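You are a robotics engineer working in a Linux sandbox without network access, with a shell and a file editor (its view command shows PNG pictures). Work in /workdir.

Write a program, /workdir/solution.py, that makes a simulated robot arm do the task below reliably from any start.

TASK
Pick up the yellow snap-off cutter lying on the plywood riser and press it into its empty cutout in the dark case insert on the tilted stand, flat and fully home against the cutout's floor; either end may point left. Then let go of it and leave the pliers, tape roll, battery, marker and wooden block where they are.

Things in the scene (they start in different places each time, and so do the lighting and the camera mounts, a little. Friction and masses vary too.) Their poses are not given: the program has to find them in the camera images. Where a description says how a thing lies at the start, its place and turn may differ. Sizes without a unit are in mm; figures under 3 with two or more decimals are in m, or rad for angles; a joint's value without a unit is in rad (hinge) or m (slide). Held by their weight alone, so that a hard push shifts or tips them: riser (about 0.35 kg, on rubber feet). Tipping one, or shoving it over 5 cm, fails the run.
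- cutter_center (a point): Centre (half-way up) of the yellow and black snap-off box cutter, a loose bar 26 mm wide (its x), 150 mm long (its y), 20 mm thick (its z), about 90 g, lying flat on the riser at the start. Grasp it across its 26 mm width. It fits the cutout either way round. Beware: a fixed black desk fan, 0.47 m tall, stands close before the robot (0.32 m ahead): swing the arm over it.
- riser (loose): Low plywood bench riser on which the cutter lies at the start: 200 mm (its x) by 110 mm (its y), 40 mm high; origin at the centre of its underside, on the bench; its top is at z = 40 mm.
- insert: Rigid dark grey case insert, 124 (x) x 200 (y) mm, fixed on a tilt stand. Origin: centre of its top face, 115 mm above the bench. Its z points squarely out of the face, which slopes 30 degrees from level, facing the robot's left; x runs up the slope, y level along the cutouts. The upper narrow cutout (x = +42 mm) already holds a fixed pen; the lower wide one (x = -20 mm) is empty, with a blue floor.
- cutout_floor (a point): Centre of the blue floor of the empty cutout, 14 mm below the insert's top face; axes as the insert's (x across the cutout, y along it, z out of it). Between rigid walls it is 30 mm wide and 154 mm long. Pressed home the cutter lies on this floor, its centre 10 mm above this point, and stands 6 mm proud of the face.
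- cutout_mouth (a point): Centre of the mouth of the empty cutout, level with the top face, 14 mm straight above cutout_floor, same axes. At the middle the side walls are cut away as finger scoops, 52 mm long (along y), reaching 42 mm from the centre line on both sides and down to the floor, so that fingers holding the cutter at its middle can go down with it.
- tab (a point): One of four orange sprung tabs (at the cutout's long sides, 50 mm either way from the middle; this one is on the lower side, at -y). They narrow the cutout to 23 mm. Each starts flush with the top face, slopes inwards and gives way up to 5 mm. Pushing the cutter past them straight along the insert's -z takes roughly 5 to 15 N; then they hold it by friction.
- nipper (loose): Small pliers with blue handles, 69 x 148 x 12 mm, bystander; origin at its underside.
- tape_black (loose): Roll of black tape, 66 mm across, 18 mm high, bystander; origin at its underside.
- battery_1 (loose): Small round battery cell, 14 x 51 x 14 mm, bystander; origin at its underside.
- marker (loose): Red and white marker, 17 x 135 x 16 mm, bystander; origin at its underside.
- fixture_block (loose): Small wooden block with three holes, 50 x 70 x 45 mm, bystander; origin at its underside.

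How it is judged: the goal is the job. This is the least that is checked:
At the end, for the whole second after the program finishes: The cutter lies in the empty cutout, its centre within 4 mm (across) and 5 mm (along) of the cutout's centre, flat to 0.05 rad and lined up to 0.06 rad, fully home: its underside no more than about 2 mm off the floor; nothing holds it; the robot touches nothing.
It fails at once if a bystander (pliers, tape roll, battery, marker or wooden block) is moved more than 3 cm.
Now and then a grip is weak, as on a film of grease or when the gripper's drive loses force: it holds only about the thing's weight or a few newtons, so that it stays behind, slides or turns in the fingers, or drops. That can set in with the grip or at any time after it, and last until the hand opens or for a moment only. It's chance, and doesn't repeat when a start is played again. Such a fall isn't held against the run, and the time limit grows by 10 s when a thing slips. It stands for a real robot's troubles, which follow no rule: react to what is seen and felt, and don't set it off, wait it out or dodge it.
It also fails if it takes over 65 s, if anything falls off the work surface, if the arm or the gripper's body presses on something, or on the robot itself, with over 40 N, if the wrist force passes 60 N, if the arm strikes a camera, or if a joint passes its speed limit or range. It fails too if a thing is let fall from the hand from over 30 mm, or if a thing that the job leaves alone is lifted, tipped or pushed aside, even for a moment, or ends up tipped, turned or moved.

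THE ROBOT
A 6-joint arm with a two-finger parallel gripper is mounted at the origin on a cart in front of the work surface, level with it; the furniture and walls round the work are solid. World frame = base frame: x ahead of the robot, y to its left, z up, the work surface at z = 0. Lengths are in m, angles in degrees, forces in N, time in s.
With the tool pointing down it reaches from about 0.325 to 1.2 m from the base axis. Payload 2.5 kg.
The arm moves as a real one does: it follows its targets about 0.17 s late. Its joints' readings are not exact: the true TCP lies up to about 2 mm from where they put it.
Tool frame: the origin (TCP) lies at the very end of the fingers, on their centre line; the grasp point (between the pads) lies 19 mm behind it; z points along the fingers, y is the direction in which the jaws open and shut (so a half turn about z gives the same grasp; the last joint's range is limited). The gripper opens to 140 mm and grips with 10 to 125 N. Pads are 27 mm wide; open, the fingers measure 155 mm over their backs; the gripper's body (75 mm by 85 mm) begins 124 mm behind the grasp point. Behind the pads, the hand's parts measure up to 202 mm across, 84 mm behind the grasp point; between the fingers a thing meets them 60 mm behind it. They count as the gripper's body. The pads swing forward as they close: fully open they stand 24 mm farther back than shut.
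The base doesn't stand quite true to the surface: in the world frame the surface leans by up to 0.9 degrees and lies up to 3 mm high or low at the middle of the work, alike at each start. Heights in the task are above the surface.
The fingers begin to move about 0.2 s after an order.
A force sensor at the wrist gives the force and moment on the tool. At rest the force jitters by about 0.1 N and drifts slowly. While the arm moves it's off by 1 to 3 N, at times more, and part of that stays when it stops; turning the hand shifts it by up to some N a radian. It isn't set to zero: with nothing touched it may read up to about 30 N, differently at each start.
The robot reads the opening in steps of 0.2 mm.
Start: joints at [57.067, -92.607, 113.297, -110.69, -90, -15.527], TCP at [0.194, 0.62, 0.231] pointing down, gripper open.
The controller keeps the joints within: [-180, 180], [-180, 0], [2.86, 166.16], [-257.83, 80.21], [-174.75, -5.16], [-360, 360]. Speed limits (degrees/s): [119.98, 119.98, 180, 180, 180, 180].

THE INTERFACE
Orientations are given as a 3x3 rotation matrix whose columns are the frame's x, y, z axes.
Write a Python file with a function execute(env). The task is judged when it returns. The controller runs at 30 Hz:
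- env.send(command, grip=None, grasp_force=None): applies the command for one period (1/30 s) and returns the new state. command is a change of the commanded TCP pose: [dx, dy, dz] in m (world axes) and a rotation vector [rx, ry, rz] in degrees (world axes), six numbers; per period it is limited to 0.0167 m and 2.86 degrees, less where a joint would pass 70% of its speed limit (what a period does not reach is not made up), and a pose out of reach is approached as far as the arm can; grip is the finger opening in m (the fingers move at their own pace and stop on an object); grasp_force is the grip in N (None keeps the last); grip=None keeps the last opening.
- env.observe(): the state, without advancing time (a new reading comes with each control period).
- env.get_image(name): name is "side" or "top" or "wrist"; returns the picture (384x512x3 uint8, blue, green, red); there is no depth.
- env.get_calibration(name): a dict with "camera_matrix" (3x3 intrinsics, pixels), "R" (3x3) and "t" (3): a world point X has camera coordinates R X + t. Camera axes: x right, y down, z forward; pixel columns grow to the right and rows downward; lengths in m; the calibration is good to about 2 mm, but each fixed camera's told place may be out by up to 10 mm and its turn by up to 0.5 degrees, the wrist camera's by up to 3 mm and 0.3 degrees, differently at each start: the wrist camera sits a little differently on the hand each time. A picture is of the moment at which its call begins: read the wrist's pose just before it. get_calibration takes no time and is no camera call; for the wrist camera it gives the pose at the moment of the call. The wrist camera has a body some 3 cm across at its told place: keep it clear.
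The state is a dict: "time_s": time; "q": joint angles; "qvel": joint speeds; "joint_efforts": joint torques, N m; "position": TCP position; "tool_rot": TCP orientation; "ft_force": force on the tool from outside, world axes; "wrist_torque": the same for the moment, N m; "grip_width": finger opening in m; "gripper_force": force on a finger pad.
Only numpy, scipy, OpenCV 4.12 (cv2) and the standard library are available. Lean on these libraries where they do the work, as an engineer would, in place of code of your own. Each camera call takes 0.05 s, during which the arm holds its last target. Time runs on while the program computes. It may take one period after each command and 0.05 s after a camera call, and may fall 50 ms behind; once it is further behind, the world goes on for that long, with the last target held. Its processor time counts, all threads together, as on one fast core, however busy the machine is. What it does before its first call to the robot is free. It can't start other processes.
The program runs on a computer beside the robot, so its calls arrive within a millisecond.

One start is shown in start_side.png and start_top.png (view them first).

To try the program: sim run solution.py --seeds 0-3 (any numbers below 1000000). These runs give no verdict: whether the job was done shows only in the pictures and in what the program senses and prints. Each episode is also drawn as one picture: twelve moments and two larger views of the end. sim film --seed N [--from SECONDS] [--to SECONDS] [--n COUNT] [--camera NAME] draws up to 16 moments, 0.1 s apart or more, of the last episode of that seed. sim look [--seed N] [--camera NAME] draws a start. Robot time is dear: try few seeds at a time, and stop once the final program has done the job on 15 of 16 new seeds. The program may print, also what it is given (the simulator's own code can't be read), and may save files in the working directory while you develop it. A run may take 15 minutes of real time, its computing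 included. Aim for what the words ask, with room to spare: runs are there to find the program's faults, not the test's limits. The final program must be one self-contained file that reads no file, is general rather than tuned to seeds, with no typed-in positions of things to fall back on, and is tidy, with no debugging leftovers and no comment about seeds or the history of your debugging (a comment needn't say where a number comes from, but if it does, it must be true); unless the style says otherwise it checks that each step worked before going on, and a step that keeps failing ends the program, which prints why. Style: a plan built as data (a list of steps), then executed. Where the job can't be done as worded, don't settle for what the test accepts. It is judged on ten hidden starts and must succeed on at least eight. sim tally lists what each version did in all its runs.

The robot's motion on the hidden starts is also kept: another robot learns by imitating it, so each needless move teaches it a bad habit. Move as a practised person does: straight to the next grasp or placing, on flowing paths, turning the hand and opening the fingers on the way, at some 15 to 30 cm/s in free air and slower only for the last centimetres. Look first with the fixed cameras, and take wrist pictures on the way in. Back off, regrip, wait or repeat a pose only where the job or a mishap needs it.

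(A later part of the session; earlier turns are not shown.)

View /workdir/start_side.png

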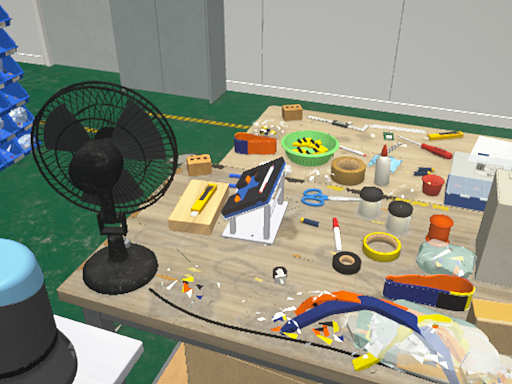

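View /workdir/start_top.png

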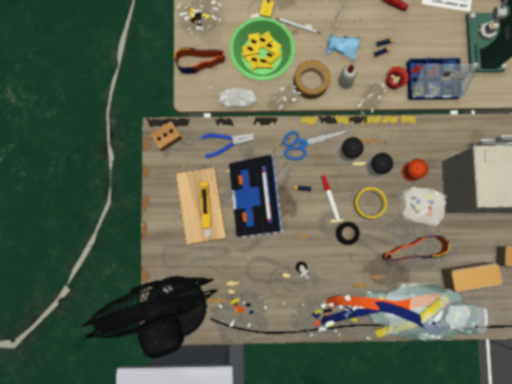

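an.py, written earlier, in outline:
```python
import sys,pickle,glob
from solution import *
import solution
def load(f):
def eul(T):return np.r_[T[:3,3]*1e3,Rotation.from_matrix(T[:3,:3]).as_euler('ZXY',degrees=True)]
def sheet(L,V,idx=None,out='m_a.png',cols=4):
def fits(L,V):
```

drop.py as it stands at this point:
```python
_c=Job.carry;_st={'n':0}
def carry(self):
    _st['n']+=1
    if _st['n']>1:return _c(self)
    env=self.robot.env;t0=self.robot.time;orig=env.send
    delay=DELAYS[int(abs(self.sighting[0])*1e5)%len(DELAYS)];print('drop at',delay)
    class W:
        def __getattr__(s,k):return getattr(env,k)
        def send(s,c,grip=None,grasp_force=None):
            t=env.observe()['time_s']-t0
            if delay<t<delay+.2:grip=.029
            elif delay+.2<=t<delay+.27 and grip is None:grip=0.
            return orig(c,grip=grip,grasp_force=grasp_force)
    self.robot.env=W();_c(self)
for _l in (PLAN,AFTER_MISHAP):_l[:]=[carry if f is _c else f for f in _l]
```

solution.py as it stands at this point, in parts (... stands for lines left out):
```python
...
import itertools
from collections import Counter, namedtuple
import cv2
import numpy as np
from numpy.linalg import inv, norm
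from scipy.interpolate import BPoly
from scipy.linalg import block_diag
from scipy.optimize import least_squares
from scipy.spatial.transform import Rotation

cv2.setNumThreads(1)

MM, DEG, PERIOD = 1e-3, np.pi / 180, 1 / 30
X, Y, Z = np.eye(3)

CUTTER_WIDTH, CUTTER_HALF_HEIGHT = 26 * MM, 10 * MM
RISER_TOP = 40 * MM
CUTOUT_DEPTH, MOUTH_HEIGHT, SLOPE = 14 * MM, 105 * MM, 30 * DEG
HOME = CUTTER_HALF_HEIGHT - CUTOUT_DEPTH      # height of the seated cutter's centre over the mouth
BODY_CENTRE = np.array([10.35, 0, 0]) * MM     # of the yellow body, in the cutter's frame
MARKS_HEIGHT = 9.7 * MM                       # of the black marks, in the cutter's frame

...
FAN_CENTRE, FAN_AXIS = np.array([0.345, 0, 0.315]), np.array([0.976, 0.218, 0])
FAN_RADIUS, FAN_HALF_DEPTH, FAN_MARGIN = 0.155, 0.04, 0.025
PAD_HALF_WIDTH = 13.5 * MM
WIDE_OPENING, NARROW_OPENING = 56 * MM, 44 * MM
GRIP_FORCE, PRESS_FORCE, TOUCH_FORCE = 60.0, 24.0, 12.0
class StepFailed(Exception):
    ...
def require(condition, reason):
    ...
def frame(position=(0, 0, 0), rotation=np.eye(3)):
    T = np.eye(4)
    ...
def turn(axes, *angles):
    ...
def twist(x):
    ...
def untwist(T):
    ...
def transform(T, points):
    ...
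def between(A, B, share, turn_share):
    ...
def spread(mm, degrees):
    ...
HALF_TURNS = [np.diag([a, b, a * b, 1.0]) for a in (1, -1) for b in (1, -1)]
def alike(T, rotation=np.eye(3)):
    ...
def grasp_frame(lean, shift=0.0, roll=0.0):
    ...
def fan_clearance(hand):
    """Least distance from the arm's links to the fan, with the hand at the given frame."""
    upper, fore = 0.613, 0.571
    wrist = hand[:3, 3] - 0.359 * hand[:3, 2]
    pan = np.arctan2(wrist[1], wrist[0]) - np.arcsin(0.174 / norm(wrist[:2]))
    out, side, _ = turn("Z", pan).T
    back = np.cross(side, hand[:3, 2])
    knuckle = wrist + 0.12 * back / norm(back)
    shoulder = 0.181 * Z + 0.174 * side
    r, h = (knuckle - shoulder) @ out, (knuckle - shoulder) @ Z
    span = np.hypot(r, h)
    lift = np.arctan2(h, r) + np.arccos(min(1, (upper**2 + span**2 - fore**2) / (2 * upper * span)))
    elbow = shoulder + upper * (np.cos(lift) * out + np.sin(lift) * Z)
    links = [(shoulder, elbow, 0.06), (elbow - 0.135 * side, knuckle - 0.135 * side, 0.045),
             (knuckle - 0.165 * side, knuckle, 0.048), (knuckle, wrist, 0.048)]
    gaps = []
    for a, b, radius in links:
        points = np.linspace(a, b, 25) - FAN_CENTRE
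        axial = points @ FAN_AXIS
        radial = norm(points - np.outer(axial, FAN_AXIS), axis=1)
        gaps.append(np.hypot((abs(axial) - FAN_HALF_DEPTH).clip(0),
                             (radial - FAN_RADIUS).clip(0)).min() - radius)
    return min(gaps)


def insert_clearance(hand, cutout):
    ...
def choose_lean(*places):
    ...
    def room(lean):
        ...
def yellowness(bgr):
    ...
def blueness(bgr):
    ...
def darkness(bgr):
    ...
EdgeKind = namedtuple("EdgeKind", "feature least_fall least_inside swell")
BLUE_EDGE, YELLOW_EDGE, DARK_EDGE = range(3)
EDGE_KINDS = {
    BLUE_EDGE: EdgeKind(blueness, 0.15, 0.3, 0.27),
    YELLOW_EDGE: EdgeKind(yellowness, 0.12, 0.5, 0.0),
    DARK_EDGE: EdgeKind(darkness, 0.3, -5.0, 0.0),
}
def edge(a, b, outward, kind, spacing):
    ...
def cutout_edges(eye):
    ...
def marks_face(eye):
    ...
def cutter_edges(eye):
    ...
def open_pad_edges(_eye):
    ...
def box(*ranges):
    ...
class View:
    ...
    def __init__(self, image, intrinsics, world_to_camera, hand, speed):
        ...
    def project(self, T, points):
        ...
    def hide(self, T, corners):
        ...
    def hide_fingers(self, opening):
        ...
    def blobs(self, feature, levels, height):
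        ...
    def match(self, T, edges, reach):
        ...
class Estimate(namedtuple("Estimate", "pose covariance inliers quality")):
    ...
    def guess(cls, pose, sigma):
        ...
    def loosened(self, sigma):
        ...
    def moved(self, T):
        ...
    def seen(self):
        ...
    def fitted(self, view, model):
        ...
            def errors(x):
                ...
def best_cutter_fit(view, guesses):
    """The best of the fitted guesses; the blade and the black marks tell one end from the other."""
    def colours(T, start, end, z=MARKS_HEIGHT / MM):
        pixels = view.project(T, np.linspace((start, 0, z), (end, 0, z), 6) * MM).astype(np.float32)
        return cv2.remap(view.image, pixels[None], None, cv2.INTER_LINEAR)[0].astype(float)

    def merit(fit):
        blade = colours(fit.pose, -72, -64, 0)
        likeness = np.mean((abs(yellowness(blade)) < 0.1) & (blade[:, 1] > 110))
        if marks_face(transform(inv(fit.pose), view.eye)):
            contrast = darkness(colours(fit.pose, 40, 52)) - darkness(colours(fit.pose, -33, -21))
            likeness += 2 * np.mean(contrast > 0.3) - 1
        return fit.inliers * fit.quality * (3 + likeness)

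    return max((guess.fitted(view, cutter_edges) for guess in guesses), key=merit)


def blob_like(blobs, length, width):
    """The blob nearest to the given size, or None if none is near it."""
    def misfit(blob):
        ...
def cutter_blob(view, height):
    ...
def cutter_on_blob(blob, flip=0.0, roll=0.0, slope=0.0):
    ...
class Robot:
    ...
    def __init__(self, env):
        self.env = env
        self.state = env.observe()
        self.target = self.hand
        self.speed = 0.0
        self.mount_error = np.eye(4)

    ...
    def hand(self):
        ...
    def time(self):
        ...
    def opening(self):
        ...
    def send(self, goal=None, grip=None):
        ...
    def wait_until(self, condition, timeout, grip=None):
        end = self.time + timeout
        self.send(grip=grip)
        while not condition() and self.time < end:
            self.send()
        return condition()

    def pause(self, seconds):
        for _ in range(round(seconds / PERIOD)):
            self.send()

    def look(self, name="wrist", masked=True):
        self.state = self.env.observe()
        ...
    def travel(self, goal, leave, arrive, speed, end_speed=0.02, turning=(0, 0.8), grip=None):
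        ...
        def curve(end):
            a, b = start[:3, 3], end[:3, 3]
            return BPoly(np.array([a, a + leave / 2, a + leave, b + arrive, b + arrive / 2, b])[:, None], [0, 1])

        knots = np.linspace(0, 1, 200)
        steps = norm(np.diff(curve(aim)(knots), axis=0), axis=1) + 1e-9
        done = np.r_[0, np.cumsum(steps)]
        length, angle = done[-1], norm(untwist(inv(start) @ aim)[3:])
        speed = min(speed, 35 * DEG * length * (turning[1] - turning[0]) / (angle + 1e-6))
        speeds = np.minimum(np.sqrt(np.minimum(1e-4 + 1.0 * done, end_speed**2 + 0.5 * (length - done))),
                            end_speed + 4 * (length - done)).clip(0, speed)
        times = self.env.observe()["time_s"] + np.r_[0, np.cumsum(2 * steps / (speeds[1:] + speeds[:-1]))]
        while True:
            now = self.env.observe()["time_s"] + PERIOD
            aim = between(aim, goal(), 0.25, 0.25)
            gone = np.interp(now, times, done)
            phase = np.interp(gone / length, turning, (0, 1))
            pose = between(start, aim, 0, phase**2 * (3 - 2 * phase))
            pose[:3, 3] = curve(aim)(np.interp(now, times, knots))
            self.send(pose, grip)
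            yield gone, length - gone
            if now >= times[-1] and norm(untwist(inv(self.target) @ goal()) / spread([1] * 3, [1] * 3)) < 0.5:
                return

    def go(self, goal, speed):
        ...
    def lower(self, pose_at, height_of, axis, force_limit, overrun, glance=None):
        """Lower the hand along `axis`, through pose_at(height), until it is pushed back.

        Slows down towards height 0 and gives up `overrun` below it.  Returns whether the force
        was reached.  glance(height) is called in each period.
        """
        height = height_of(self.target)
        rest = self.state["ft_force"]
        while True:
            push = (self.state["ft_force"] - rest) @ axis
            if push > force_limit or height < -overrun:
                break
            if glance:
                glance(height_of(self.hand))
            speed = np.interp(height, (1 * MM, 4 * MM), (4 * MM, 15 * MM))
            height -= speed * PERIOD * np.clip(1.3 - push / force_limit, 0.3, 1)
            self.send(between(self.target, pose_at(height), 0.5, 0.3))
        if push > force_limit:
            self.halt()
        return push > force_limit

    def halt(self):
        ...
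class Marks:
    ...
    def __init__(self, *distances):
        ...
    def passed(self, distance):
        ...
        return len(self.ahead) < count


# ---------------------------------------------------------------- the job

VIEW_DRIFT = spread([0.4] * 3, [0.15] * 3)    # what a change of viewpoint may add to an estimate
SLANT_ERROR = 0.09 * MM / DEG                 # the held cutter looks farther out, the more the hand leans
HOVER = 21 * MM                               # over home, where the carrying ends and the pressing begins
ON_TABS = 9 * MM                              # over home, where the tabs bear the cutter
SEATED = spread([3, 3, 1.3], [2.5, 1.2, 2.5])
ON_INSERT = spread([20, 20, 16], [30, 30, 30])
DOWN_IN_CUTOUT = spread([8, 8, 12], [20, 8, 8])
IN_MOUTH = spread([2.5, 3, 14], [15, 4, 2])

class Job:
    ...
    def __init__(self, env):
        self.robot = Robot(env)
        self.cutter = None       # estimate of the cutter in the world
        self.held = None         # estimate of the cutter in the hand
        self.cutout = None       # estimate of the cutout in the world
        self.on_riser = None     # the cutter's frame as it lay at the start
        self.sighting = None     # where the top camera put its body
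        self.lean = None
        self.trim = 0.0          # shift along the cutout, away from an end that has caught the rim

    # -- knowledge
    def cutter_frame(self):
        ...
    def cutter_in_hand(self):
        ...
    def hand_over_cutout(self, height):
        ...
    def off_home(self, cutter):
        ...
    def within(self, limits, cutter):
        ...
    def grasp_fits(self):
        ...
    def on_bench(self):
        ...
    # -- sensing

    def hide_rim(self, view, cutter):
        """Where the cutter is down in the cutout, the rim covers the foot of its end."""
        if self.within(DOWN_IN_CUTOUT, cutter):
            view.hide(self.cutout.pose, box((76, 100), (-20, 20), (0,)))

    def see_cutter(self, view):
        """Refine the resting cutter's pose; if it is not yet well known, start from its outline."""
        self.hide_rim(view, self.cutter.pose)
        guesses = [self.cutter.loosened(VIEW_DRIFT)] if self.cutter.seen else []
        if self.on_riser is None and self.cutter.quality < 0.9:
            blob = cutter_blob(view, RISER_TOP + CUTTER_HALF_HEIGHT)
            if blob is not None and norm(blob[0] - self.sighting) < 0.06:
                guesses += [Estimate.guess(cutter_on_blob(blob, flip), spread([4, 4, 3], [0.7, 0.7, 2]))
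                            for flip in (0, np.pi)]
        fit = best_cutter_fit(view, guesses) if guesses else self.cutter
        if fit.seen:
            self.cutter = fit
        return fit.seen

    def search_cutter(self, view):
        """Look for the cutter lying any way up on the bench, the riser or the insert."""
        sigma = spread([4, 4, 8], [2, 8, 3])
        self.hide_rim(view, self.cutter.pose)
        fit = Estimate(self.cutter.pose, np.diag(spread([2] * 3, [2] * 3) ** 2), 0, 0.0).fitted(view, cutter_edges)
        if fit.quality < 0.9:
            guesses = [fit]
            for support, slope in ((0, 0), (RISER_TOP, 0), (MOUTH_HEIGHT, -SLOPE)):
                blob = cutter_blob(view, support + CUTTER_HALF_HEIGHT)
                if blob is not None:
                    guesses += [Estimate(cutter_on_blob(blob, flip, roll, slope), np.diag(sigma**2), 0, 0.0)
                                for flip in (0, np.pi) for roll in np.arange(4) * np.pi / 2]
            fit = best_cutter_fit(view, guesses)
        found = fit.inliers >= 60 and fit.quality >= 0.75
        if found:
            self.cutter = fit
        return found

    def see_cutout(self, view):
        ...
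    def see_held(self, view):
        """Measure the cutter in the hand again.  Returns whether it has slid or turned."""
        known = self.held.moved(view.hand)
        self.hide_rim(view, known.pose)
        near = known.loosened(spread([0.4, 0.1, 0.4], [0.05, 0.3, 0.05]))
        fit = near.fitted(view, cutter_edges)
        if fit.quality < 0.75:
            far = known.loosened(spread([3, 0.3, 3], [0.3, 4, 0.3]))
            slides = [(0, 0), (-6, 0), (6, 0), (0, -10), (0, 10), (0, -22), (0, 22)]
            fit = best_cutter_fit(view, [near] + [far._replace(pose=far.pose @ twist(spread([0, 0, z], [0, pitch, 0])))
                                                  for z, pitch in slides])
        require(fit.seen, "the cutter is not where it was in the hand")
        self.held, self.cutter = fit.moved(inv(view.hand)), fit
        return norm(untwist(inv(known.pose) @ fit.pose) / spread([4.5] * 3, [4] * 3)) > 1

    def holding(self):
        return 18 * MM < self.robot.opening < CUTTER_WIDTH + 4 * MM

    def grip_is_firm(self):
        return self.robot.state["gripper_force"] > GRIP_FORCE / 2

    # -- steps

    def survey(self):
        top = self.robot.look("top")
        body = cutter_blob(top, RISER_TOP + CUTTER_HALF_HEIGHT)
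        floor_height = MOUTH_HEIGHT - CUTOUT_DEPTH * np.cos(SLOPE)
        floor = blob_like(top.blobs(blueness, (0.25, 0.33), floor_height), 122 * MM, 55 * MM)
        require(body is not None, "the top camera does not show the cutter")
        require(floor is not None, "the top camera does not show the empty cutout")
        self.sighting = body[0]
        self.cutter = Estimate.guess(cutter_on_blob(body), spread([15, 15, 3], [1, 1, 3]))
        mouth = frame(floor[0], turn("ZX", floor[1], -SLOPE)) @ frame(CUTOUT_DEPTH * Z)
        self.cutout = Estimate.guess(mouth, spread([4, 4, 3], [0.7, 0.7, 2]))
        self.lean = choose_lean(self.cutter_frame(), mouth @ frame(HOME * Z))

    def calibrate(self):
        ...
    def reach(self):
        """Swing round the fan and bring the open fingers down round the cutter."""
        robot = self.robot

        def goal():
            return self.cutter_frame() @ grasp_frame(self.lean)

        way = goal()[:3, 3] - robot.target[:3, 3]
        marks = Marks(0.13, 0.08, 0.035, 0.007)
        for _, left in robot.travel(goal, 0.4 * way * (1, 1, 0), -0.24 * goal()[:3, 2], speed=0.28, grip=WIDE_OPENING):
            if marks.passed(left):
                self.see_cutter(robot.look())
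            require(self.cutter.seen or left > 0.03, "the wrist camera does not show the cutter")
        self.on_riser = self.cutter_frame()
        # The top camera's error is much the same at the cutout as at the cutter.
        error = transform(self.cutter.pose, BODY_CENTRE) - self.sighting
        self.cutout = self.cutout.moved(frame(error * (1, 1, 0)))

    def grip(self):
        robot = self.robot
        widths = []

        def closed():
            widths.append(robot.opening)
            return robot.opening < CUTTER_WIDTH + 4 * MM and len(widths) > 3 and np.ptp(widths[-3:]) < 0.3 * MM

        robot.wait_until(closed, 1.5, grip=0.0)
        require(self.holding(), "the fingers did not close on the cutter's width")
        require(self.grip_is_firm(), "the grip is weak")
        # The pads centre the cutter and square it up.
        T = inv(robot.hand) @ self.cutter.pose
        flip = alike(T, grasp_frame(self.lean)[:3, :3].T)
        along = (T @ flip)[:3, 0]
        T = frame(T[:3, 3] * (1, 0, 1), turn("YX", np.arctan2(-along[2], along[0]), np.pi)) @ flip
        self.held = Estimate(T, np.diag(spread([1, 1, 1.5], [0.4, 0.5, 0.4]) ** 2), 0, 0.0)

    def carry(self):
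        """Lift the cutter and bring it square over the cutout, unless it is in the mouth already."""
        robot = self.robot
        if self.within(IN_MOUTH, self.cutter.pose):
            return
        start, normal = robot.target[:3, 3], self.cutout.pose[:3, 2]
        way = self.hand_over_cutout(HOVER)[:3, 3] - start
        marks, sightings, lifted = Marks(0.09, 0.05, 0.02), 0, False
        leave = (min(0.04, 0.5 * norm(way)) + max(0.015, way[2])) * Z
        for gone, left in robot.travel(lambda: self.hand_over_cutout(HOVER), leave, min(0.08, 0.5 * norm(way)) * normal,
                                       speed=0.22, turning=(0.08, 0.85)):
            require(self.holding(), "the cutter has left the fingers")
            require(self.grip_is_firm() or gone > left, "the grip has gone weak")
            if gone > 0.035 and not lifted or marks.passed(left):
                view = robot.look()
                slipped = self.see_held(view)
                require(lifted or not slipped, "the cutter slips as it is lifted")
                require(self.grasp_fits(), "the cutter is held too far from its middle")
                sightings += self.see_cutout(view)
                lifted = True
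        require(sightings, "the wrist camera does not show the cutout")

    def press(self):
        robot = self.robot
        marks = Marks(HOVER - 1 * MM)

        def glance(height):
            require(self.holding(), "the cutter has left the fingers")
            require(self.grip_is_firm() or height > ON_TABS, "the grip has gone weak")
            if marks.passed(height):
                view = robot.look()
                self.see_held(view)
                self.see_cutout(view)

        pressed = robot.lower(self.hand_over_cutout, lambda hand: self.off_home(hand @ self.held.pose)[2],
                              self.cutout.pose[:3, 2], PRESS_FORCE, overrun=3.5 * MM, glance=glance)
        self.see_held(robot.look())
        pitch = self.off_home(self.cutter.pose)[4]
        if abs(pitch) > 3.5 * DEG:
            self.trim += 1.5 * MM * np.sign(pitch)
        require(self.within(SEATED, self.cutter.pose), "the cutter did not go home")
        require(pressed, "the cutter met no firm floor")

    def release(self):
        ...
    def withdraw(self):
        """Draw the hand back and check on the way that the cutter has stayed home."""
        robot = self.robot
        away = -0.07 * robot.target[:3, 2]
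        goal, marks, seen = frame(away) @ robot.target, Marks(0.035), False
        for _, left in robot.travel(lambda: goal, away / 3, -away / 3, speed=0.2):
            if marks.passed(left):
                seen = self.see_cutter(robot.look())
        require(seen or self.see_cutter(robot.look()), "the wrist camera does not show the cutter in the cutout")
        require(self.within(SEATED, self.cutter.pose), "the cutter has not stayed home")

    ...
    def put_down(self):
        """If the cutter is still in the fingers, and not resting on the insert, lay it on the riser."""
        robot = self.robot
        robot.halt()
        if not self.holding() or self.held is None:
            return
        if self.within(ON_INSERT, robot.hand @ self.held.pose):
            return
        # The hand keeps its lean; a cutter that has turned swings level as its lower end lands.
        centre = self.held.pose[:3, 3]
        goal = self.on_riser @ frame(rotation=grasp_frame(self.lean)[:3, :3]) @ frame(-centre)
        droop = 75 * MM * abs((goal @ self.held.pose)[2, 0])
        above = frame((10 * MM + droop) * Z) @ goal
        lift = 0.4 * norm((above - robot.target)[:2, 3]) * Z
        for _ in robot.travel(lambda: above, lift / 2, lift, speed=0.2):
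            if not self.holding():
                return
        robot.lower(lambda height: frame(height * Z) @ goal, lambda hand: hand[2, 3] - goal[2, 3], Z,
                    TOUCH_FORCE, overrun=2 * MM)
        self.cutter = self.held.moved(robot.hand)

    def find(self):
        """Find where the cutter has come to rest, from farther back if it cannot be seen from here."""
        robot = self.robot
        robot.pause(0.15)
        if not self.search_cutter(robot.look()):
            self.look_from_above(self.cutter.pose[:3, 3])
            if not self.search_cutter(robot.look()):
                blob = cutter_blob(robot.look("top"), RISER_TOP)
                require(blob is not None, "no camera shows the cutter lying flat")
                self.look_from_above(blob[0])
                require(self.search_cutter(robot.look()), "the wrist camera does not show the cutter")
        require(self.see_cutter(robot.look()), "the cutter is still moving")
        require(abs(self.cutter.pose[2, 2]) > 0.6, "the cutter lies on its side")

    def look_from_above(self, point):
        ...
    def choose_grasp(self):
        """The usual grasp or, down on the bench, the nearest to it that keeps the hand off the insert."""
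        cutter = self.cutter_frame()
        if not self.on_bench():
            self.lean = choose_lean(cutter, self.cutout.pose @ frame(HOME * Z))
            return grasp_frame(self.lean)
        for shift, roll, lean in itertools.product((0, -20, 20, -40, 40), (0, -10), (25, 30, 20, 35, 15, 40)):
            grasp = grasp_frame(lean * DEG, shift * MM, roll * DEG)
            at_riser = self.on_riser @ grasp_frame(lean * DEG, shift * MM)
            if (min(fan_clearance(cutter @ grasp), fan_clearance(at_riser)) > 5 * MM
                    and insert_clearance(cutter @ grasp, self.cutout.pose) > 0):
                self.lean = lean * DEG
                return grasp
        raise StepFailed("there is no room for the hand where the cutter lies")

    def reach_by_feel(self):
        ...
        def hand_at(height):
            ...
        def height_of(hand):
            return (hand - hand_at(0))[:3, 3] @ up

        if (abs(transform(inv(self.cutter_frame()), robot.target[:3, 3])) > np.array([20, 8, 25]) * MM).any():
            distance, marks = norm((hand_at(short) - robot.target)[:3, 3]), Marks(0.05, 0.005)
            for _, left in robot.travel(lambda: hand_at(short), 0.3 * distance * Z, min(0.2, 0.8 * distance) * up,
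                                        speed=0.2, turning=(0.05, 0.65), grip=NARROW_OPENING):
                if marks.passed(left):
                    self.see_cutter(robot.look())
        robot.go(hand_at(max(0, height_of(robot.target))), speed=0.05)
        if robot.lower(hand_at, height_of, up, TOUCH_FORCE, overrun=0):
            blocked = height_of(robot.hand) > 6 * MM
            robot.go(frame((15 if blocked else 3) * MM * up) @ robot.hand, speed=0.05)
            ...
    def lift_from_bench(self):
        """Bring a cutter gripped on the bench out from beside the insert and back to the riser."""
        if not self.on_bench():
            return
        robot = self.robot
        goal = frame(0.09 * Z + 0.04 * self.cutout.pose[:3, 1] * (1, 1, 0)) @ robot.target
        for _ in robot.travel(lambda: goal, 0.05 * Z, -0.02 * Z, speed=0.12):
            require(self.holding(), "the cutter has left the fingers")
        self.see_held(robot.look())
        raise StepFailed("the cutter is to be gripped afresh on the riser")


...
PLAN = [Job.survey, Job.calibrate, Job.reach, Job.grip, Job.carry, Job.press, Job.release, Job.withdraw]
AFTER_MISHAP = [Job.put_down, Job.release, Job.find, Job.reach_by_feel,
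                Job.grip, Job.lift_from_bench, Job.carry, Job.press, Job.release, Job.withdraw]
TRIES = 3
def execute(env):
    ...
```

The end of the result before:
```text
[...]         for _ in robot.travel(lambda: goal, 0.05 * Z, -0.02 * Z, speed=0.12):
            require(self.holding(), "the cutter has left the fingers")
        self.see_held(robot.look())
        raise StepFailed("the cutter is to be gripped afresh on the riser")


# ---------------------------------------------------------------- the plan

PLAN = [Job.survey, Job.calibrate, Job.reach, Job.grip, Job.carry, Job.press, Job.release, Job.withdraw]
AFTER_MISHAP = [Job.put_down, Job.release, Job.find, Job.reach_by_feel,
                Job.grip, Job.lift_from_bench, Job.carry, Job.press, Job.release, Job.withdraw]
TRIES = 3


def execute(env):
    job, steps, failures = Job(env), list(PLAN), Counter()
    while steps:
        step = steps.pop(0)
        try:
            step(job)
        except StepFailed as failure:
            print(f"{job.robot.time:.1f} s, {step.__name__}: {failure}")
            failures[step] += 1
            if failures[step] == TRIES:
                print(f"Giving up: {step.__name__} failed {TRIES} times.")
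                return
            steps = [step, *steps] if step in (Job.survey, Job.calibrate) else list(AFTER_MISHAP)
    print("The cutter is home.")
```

```bash
cd /workdir; python3 - <<'E'
s=open('solution.py').read()
def rep(a,b,n=1):
    global s
    assert s.count(a)==n,(a,s.count(a))
    s=s.replace(a,b)
a=s.index("    def see_cutter(");b=s.index("    def search_cutter")
s=s[:a]+'''    def see_cutter(self, view, guesses=()):
        """Refine the resting cutter's pose, unless one of the other guesses fits better."""
        self.hide_rim(view, self.cutter.pose)
        fit = best_cutter_fit(view, [self.cutter.loosened(VIEW_DRIFT)] * bool(self.cutter.seen) + list(guesses))
        if fit is not None and fit.seen:
            self.cutter = fit
            return True
        return False

    def guesses_on_riser(self, view):
        """Fresh starts from the cutter's outline, for as long as no picture has fitted well."""
        blob = cutter_blob(view, RISER_TOP + CUTTER_HALF_HEIGHT) if self.cutter.quality < 0.9 else None
        if blob is None or norm(blob[0] - self.sighting) > 0.06:
            return []
        return [Estimate.guess(cutter_on_blob(blob, flip), spread([4, 4, 3], [0.7, 0.7, 2])) for flip in (0, np.pi)]

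'''+s[b:]
rep('''        fit = best_cutter_fit(view, [self.cutter.loosened(VIEW_DRIFT)] * bool(self.cutter.seen) + list(guesses))
''','''        known = [self.cutter.loosened(VIEW_DRIFT)] if self.cutter.seen else []
        fit = best_cutter_fit(view, [*known, *guesses])
''')
rep("for guess in guesses), key=merit)","for guess in guesses), key=merit, default=None)")
rep('''                self.see_cutter(robot.look())
            require(self.cutter.seen or''','''                view = robot.look()
                self.see_cutter(view, self.guesses_on_riser(view))
            require(self.cutter.seen or''')
rep('''        self.lean = choose_lean(self.cutter_frame(), mouth''','''        self.on_riser = self.cutter_frame()
        self.lean = choose_lean(self.on_riser, mouth''')
rep('''        raise StepFailed("the cutter is to be gripped afresh on the riser")
''','''        return GRIP_AGAIN
''')
rep('"""Bring a cutter gripped on the bench out from beside the insert and back to the riser."""\n        if not self.on_bench():\n            return\n','"""Bring a cutter gripped on the bench out from beside the insert, to be gripped again on the riser."""\n        if not self.on_bench():\n            return None\n')
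s=s[:s.index("PLAN = [")]+'''# A step raises StepFailed if its check fails, and may return steps to be done before the rest.
PLACE = [Job.carry, Job.press, Job.release, Job.withdraw]
GRIP_AGAIN = [Job.put_down, Job.release, Job.find, Job.reach_by_feel, Job.grip, Job.lift_from_bench]
PLAN = [Job.survey, Job.calibrate, Job.reach, Job.grip, *PLACE]
AFTER_FAILURE = {Job.survey: PLAN, Job.calibrate: PLAN[1:]}
AFTER_MISHAP = [*GRIP_AGAIN, *PLACE]
TRIES = 3


def execute(env):
    job, steps, failures = Job(env), PLAN, Counter()
    while steps:
        step, *rest = steps
        try:
            steps = (step(job) or []) + rest
        except StepFailed as failure:
            print(f"{job.robot.time:.1f} s, {step.__name__}: {failure}")
            failures[step] += 1
            if failures[step] == TRIES:
                print(f"Giving up: {step.__name__} failed {TRIES} times.")
                return
            steps = AFTER_FAILURE.get(step, AFTER_MISHAP)
    print("The cutter is home.")
'''
rep("HOVER = 21 * MM","HOVER = 23 * MM")
rep("(0, -22), (0, 22)]","(0, -22), (0, 22), (0, -35), (0, 35)]")
rep('''            fit = best_cutter_fit(view, [near] + [far._replace(pose=far.pose @ twist(spread([0, 0, z], [0, pitch, 0])))
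                                                  for z, pitch in slides])
        require(fit.seen,''','''            poses = [far.pose @ twist(spread([0, 0, z], [0, pitch, 0])) for z, pitch in slides]
            fit = best_cutter_fit(view, [near, *(far._replace(pose=pose) for pose in poses)])
        if not fit.seen:
            self.held = self.held._replace(quality=0.0)
        require(fit.seen,''')
rep("self.held = Estimate(T, np.diag(spread([1, 1, 1.5], [0.4, 0.5, 0.4]) ** 2), 0, 0.0)","self.held = self.cutter._replace(pose=T, covariance=np.diag(spread([1, 1, 1.5], [0.4, 0.5, 0.4]) ** 2))")
rep('''        leave = (min(0.04, 0.5 * norm(way)) + max(0.015, way[2])) * Z
        for gone, left in robot.travel(lambda: self.hand_over_cutout(HOVER), leave, min(0.08, 0.5 * norm(way)) * normal,
                                       speed=0.22, turning=(0.08, 0.85)):
''','''        up = normal if self.within(ON_INSERT, self.cutter.pose) else Z
        leave = (min(0.04, 0.5 * norm(way)) + max(0.015, way @ up)) * up
        arrive = min(0.08, 0.5 * norm(way)) * normal
        for gone, left in robot.travel(lambda: self.hand_over_cutout(HOVER), leave, arrive,
                                       speed=0.22, turning=(0.08, 0.85)):
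''')
rep("if gone > 0.035 and not lifted or marks.passed(left):","if marks.passed(left) or (gone > 0.035 and not lifted):")
rep('''        pitch = self.off_home(self.cutter.pose)[4]
        if abs(pitch) > 3.5 * DEG:
''','''        _, _, height, _, pitch, _ = self.off_home(self.cutter.pose)
        if abs(pitch) > 2.5 * DEG and height + CUTTER_HALF_LENGTH * abs(pitch) > CUTOUT_DEPTH - 2 * MM:
''')
rep("CUTTER_WIDTH, CUTTER_HALF_HEIGHT = 26 * MM, 10 * MM","CUTTER_WIDTH, CUTTER_HALF_HEIGHT, CUTTER_HALF_LENGTH = 26 * MM, 10 * MM, 75 * MM")
a=s.index("        if not self.holding() or self.held is None:");b=s.index("        robot.lower(lambda height: frame(height * Z)")
s=s[:a]+'''        if self.held is None or self.empty() or self.within(ON_INSERT, robot.hand @ self.held.pose):
            return
        # The hand keeps its lean; a cutter that has turned swings level as its lower end lands.
        goal = self.on_riser @ frame(rotation=grasp_frame(self.lean)[:3, :3]) @ frame(-self.held.pose[:3, 3])
        tilt = abs((goal @ self.held.pose)[2, 0]) if self.held.seen else 0.5
        above = frame((10 * MM + CUTTER_HALF_LENGTH * tilt) * Z) @ goal
        way = (above - robot.target)[:3, 3]
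        if norm(way[:2]) > 4 * MM or way[2] < 0:
            arch = 0.4 * norm(way[:2]) * Z
            for _ in robot.travel(lambda: above, arch / 2, arch, speed=0.2):
                if self.empty():
                    return
'''+s[b:]
rep('''    def grip_is_firm''','''    def empty(self):
        return self.robot.opening < 6 * MM

    def grip_is_firm''')
# force baseline
rep('''        rest = self.state["ft_force"]
''','')
rep('(self.state["ft_force"] - rest) @ axis','(self.state["ft_force"] - self.free_force) @ axis')
rep('''        self.speed = 0.0
''','''        self.speed = 0.0
        self.free_force = self.state["ft_force"]
''')
rep('''    def pause(''','''    def tare(self):
        """Note what the force sensor reads while nothing is touched."""
        self.free_force = self.state["ft_force"]

    def pause(''')
rep('''spread([1] * 3, [1] * 3)) < 0.5:
                return''','''spread([1] * 3, [1] * 3)) < 0.5:
                self.tare()
                return''')
rep('''        robot.pause(0.15)
''','''        robot.pause(0.15)
        robot.tare()
''')
rep('''    upper, fore = 0.613, 0.571
''','''    upper, fore, shoulder_height, sideways, forearm_inset = 0.613, 0.571, 0.181, 0.174, 0.135
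''')
rep("np.arcsin(0.174 /","np.arcsin(sideways /");rep("0.181 * Z + 0.174 * side","shoulder_height * Z + sideways * side")
rep('''    links = [(shoulder, elbow, 0.06), (elbow - 0.135 * side, knuckle - 0.135 * side, 0.045),
             (knuckle - 0.165 * side, knuckle, 0.048), (knuckle, wrist, 0.048)]''','''    inset = forearm_inset * side
    links = [(shoulder, elbow, 0.06), (elbow - inset, knuckle - inset, 0.045),
             (knuckle - 1.2 * inset, knuckle, 0.048), (knuckle, wrist, 0.048)]''')
open('solution.py','w').write(s)
h=open('hook.py').read()
h=h.replace("for _l in (PLAN,AFTER_MISHAP)","for _l in (PLAN,AFTER_MISHAP,GRIP_AGAIN)")
open('hook.py','w').write(h)
E
awk 'length>120{print FILENAME": "FNR}' solution.py; python3 -m pyflakes solution.py 2>/dev/null
(cat solution.py hook.py drop.py; echo "DELAYS=[1.0]") > dev.py; sim run dev.py --seeds 30,35,36,37
(cat solution.py hook.py; echo "
_s=Job.calibrate
def calibrate(j):_s(j);j.trim=.003 if int(j.sighting[0]*1e4)%2 else -.003;print('trim',j.trim)
PLAN[1]=calibrate") > dev.py;  sim run dev.py --seeds 38,39
```

```text
seed 30: ran (15.84 s, 0.39 s of it while the program computed)
  peaks (forces smoothed over 0.04 s; joint_speed as a share of its limit): {'wrist_N': 21.64, 'joint_speed': 0.25}
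  printed:
    drop at 1.0
    5.9 s, carry: the cutter is not where it was in the hand
    11.2 s, reach_by_feel: something is in the fingers' way
    12.9 s, reach_by_feel: something is in the fingers' way
    14.5 s, reach_by_feel: something is in the fingers' way
    Giving up: reach_by_feel failed 3 times.
    run_16001_453_177.pkl lean 30.0 t 14.5 final [ 15.21 139.5  -24.29  30.51   5.26 -19.81] pressed [ 15.14 139.57 -24.36  30.38   5.34 -19.8 ] fan 0.022
seed 35: ran (9.49 s, 0.94 s of it while the program computed)
  peaks (forces smoothed over 0.04 s; joint_speed as a share of its limit): {'wrist_N': 8.62, 'joint_speed': 0.29}
  printed:
    drop at 1.0
    6.0 s, carry: the cutter is not where it was in the hand
    7.0 s, find: the cutter lies on its side
    7.6 s, find: the cutter lies on its side
    8.1 s, find: the cutter lies on its side
    Giving up: find failed 3 times.
    run_15995_562_288.pkl lean 25.0 t 8.1 final [  0.07 132.35 -24.02 -55.15  32.86 -21.15] pressed [  0.09 132.36 -24.   -55.17  32.8  -21.18] fan 0.061
seed 36: ran (8.66 s, 0.33 s of it while the program computed)
  peaks (forces smoothed over 0.04 s; joint_speed as a share of its limit): {'wrist_N': 8.6, 'joint_speed': 0.26}
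  printed:
    drop at 1.0
    5.8 s, carry: the cutter is not where it was in the hand
    6.7 s, reach_by_feel: there is no room for the hand where the cutter lies
    7.0 s, reach_by_feel: there is no room for the hand where the cutter lies
    7.3 s, reach_by_feel: there is no room for the hand where the cutter lies
    Giving up: reach_by_feel failed 3 times.
    run_15995_571_240.pkl lean 30.0 t 7.3 final [ 11.74  65.   -59.45  29.96  -3.39  14.23] pressed [ 12.21  64.97 -58.49  29.88  -3.57  14.26] fan 0.034
seed 37: ran (8.86 s, 0.23 s of it while the program computed)
  peaks (forces smoothed over 0.04 s; joint_speed as a share of its limit): {'wrist_N': 8.62, 'joint_speed': 0.28}
  printed:
    drop at 1.0
    6.0 s, carry: the cutter is not where it was in the hand
    6.9 s, find: the cutter lies on its side
    7.2 s, find: the cutter lies on its side
    7.5 s, find: the cutter lies on its side
    Giving up: find failed 3 times.
    run_15994_588_227.pkl lean 25.0 t 7.5 final [ 14.84 128.15   4.79 -61.28  -7.5    1.02] pressed [ 15.15 128.01   5.04 -61.41  -7.43   1.18] fan 0.07
seed 30 drawn, picture: /workdir/pics/film_80_30.png
seed 35 drawn, picture: /workdir/pics/film_80_35.png
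seed 36 drawn, picture: /workdir/pics/film_80_36.png
seed 37 drawn, picture: /workdir/pics/film_80_37.png
4 run
seed 38: ran (16.28 s, 0.35 s of it while the program computed)
  peaks (forces smoothed over 0.04 s; joint_speed as a share of its limit): {'wrist_N': 45.14, 'joint_speed': 0.25}
  printed:
    trim 0.003
    7.8 s, press: the cutter did not go home
    11.4 s, press: the cutter did not go home
    14.8 s, press: the cutter did not go home
    Giving up: press failed 3 times.
    run_16034_531_196.pkl lean 27.5 t 14.8 final [ 3.16 -0.05  5.6   0.04 -4.84 -0.13] pressed [ 3.19 -0.09  5.47 -0.03 -4.66 -0.11] fan 0.027
seed 39: ran (17.17 s, 0.12 s of it while the program computed)
  peaks (forces smoothed over 0.04 s; joint_speed as a share of its limit): {'wrist_N': 40.88, 'joint_speed': 0.26}
  printed:
    trim 0.003
    4.7 s, carry: the grip has gone weak
    10.5 s, press: the cutter did not go home
    The cutter is home.
    run_16034_450_221.pkl lean 32.5 t 15.9 final [1.77 0.43 0.17 0.01 0.46 0.03] pressed [1.86 0.06 0.11 0.01 0.38 0.03] fan 0.032
seed 38 drawn, picture: /workdir/pics/film_82_38.png
seed 39 drawn, picture: /workdir/pics/film_82_39.png
2 run
```

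```bash
cd /workdir; python3 - <<'E'
from an import *
ims=[]
for f,idx in (('16001',[9,11,12,13]),('15995_562',[9]),('15995_571',[9]),('15994',[9]),('16034_531',[11])):
    L,V=load(glob.glob(f'd/run_{f}*')[0])
    for i in idx:
        F=[ft for k,m,p,ft,dt in L['fits'] if m=='cutter_edges' and k==i]
        if F:ft=max(F,key=lambda a:a[2]*a[3]);print(f,i,round(V[i].t,2),len(F),ft[2],round(ft[3],2),eul(ft[0]),eul(V[i].hand))
    L['fits']=[max([x for x in L['fits'] if x[0]==i],key=lambda a:a[3][2]*a[3][3]) for i in {x[0] for x in L['fits']}]
    sheet(L,V,idx,'tmp.png',len(idx));ims.append(cv2.imread('tmp.png'))
cv2.imwrite('m_a.png',np.vstack([ims[0],np.hstack(ims[1:])]))
E
```

View /workdir/m_a.png

```text
16001 9 6.6 18 131 0.94 [472.92 -69.08  10.34 -23.05   0.98   0.69] [ 473.63 -127.63  157.41  177.52   29.27  142.42]
16001 11 7.97 1 139 0.99 [474.4  -68.68  10.05 -23.04   0.94   0.54] [469.18 -79.07 121.93 158.73  10.91 148.99]
16001 12 8.49 1 139 0.99 [473.76 -69.35   9.94 -22.98   1.2    0.41] [469.81 -68.16  67.51 157.07   9.05 149.42]
16001 13 11.44 1 132 0.93 [473.66 -69.7   11.01 -23.01   1.59   0.45] [469.23 -68.    34.83 157.1    8.81 149.58]
15995_562 9 6.7 18 84 0.92 [ 552.02 -186.4    12.97  140.71   86.23 -172.34] [ 555.04 -233.22  154.64 -174.46   29.11  155.33]
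15995_571 9 6.71 1 95 0.91 [ 587.27 -216.15   19.83    7.25    0.09    0.07] [ 563.84 -143.57  161.07  177.18   26.64  148.83]
15994 9 6.05 11 13 0.14 [ 582.64 -191.01  157.35   -0.22  -28.71  -16.43] [ 583.84 -191.67  147.79  179.83   28.79  155.29]
16034_531 11 7.82 11 95 1.0 [ 534.02 -196.46  104.81   -1.68  -28.82   -4.64] [ 530.36 -195.79  105.78  178.57   28.71  155.13]
```

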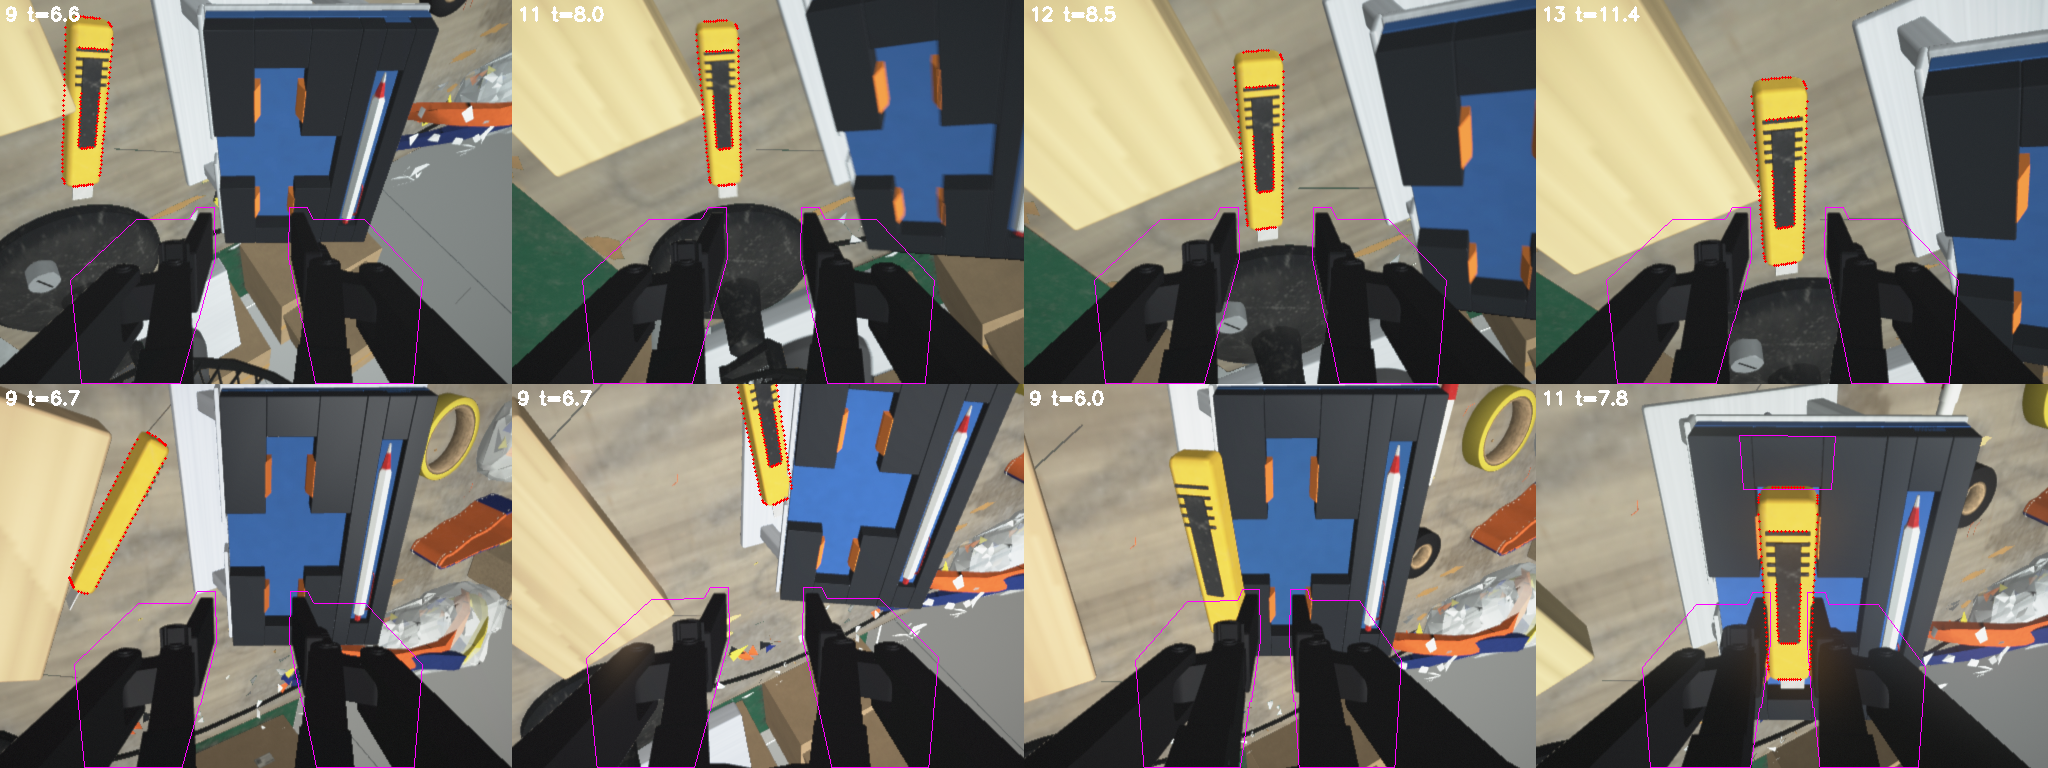

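```bash
cd /workdir; python3 - <<'E'
s=open('solution.py').read()
def rep(a,b,n=1):
    global s
    assert s.count(a)==n,(a,s.count(a))
    s=s.replace(a,b)
rep("abs(pitch) > 2.5 * DEG and height + CUTTER_HALF_LENGTH * abs(pitch) > CUTOUT_DEPTH - 2 * MM","abs(pitch) > 3 * DEG and height + CUTTER_HALF_LENGTH * abs(pitch) > ON_TABS + 1 * MM")
rep('''        for shift, roll, lean in itertools.product((0, -20, 20, -40, 40), (0, -10), (25, 30, 20, 35, 15, 40)):
''','''        for shift, roll, lean in itertools.product(self.untried_shifts, (0, -10), (25, 30, 20, 35, 15, 40)):
''')
rep('''                self.lean = lean * DEG
''','''                self.lean = lean * DEG
                self.untried_shifts.remove(shift)
''')
rep('''that has caught the rim
''','''that has caught the rim
        self.untried_shifts = [0, -25, 25, -45, 45]    # mm along the cutter, for a grasp on the bench
''')
rep('''robot.go(frame((15 if blocked else 3) * MM * up) @ robot.hand, speed=0.05)''','''robot.go(hand_at(short + 10 * MM) if blocked else frame(3 * MM * up) @ robot.hand, speed=0.08)''')
rep('''    print("The cutter is home.")''','''    along, across, height = job.off_home(job.cutter.pose)[:3] / MM
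    print(f"The cutter is home: seen {along:+.1f} mm along, {across:+.1f} mm across, {height:+.1f} mm high.")''')
open('solution.py','w').write(s)
E
(cat solution.py hook.py drop.py; echo "DELAYS=[1.0]") > dev.py; sim run dev.py --seeds 30
(cat solution.py hook.py; echo "
_s=Job.calibrate
def calibrate(j):_s(j);j.trim=-.003;print('trim',j.trim)
PLAN[1]=calibrate") > dev.py;  sim run dev.py --seeds 38
```

```text
seed 30: ran (16.02 s)
  peaks (forces smoothed over 0.04 s; joint_speed as a share of its limit): {'wrist_N': 26.54, 'joint_speed': 0.25}
  printed:
    drop at 1.0
    4.7 s, carry: the grip has gone weak
    7.1 s, carry: the grip has gone weak
    The cutter is home: seen +0.7 mm along, +0.2 mm across, +0.6 mm high.
    run_16099_454_176.pkl lean 37.5 t 14.7 final [ 0.71  0.23  0.6  -0.18  0.19  0.06] pressed [ 0.79  0.06  0.35 -0.1   0.13  0.01] fan 0.035
seed 30 drawn, picture: /workdir/pics/film_83_30.png
1 run
seed 38: ran (25.87 s, 0.18 s of it while the program computed)
  peaks (forces smoothed over 0.04 s; joint_speed as a share of its limit): {'wrist_N': 35.69, 'joint_speed': 0.25}
  printed:
    trim -0.003
    10.2 s, withdraw: the cutter has not stayed home
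    16.7 s, press: the cutter did not go home
    21.0 s, press: the cutter did not go home
    24.3 s, press: the cutter did not go home
    Giving up: press failed 3 times.
    run_16136_531_196.pkl lean 25.0 t 24.3 final [-3.69 -0.22  6.4  -0.09  5.9  -0.04] pressed [-3.05  0.   -0.94 -0.    0.47 -0.04] fan 0.029
seed 38 drawn, picture: /workdir/pics/film_84_38.png
1 run
```

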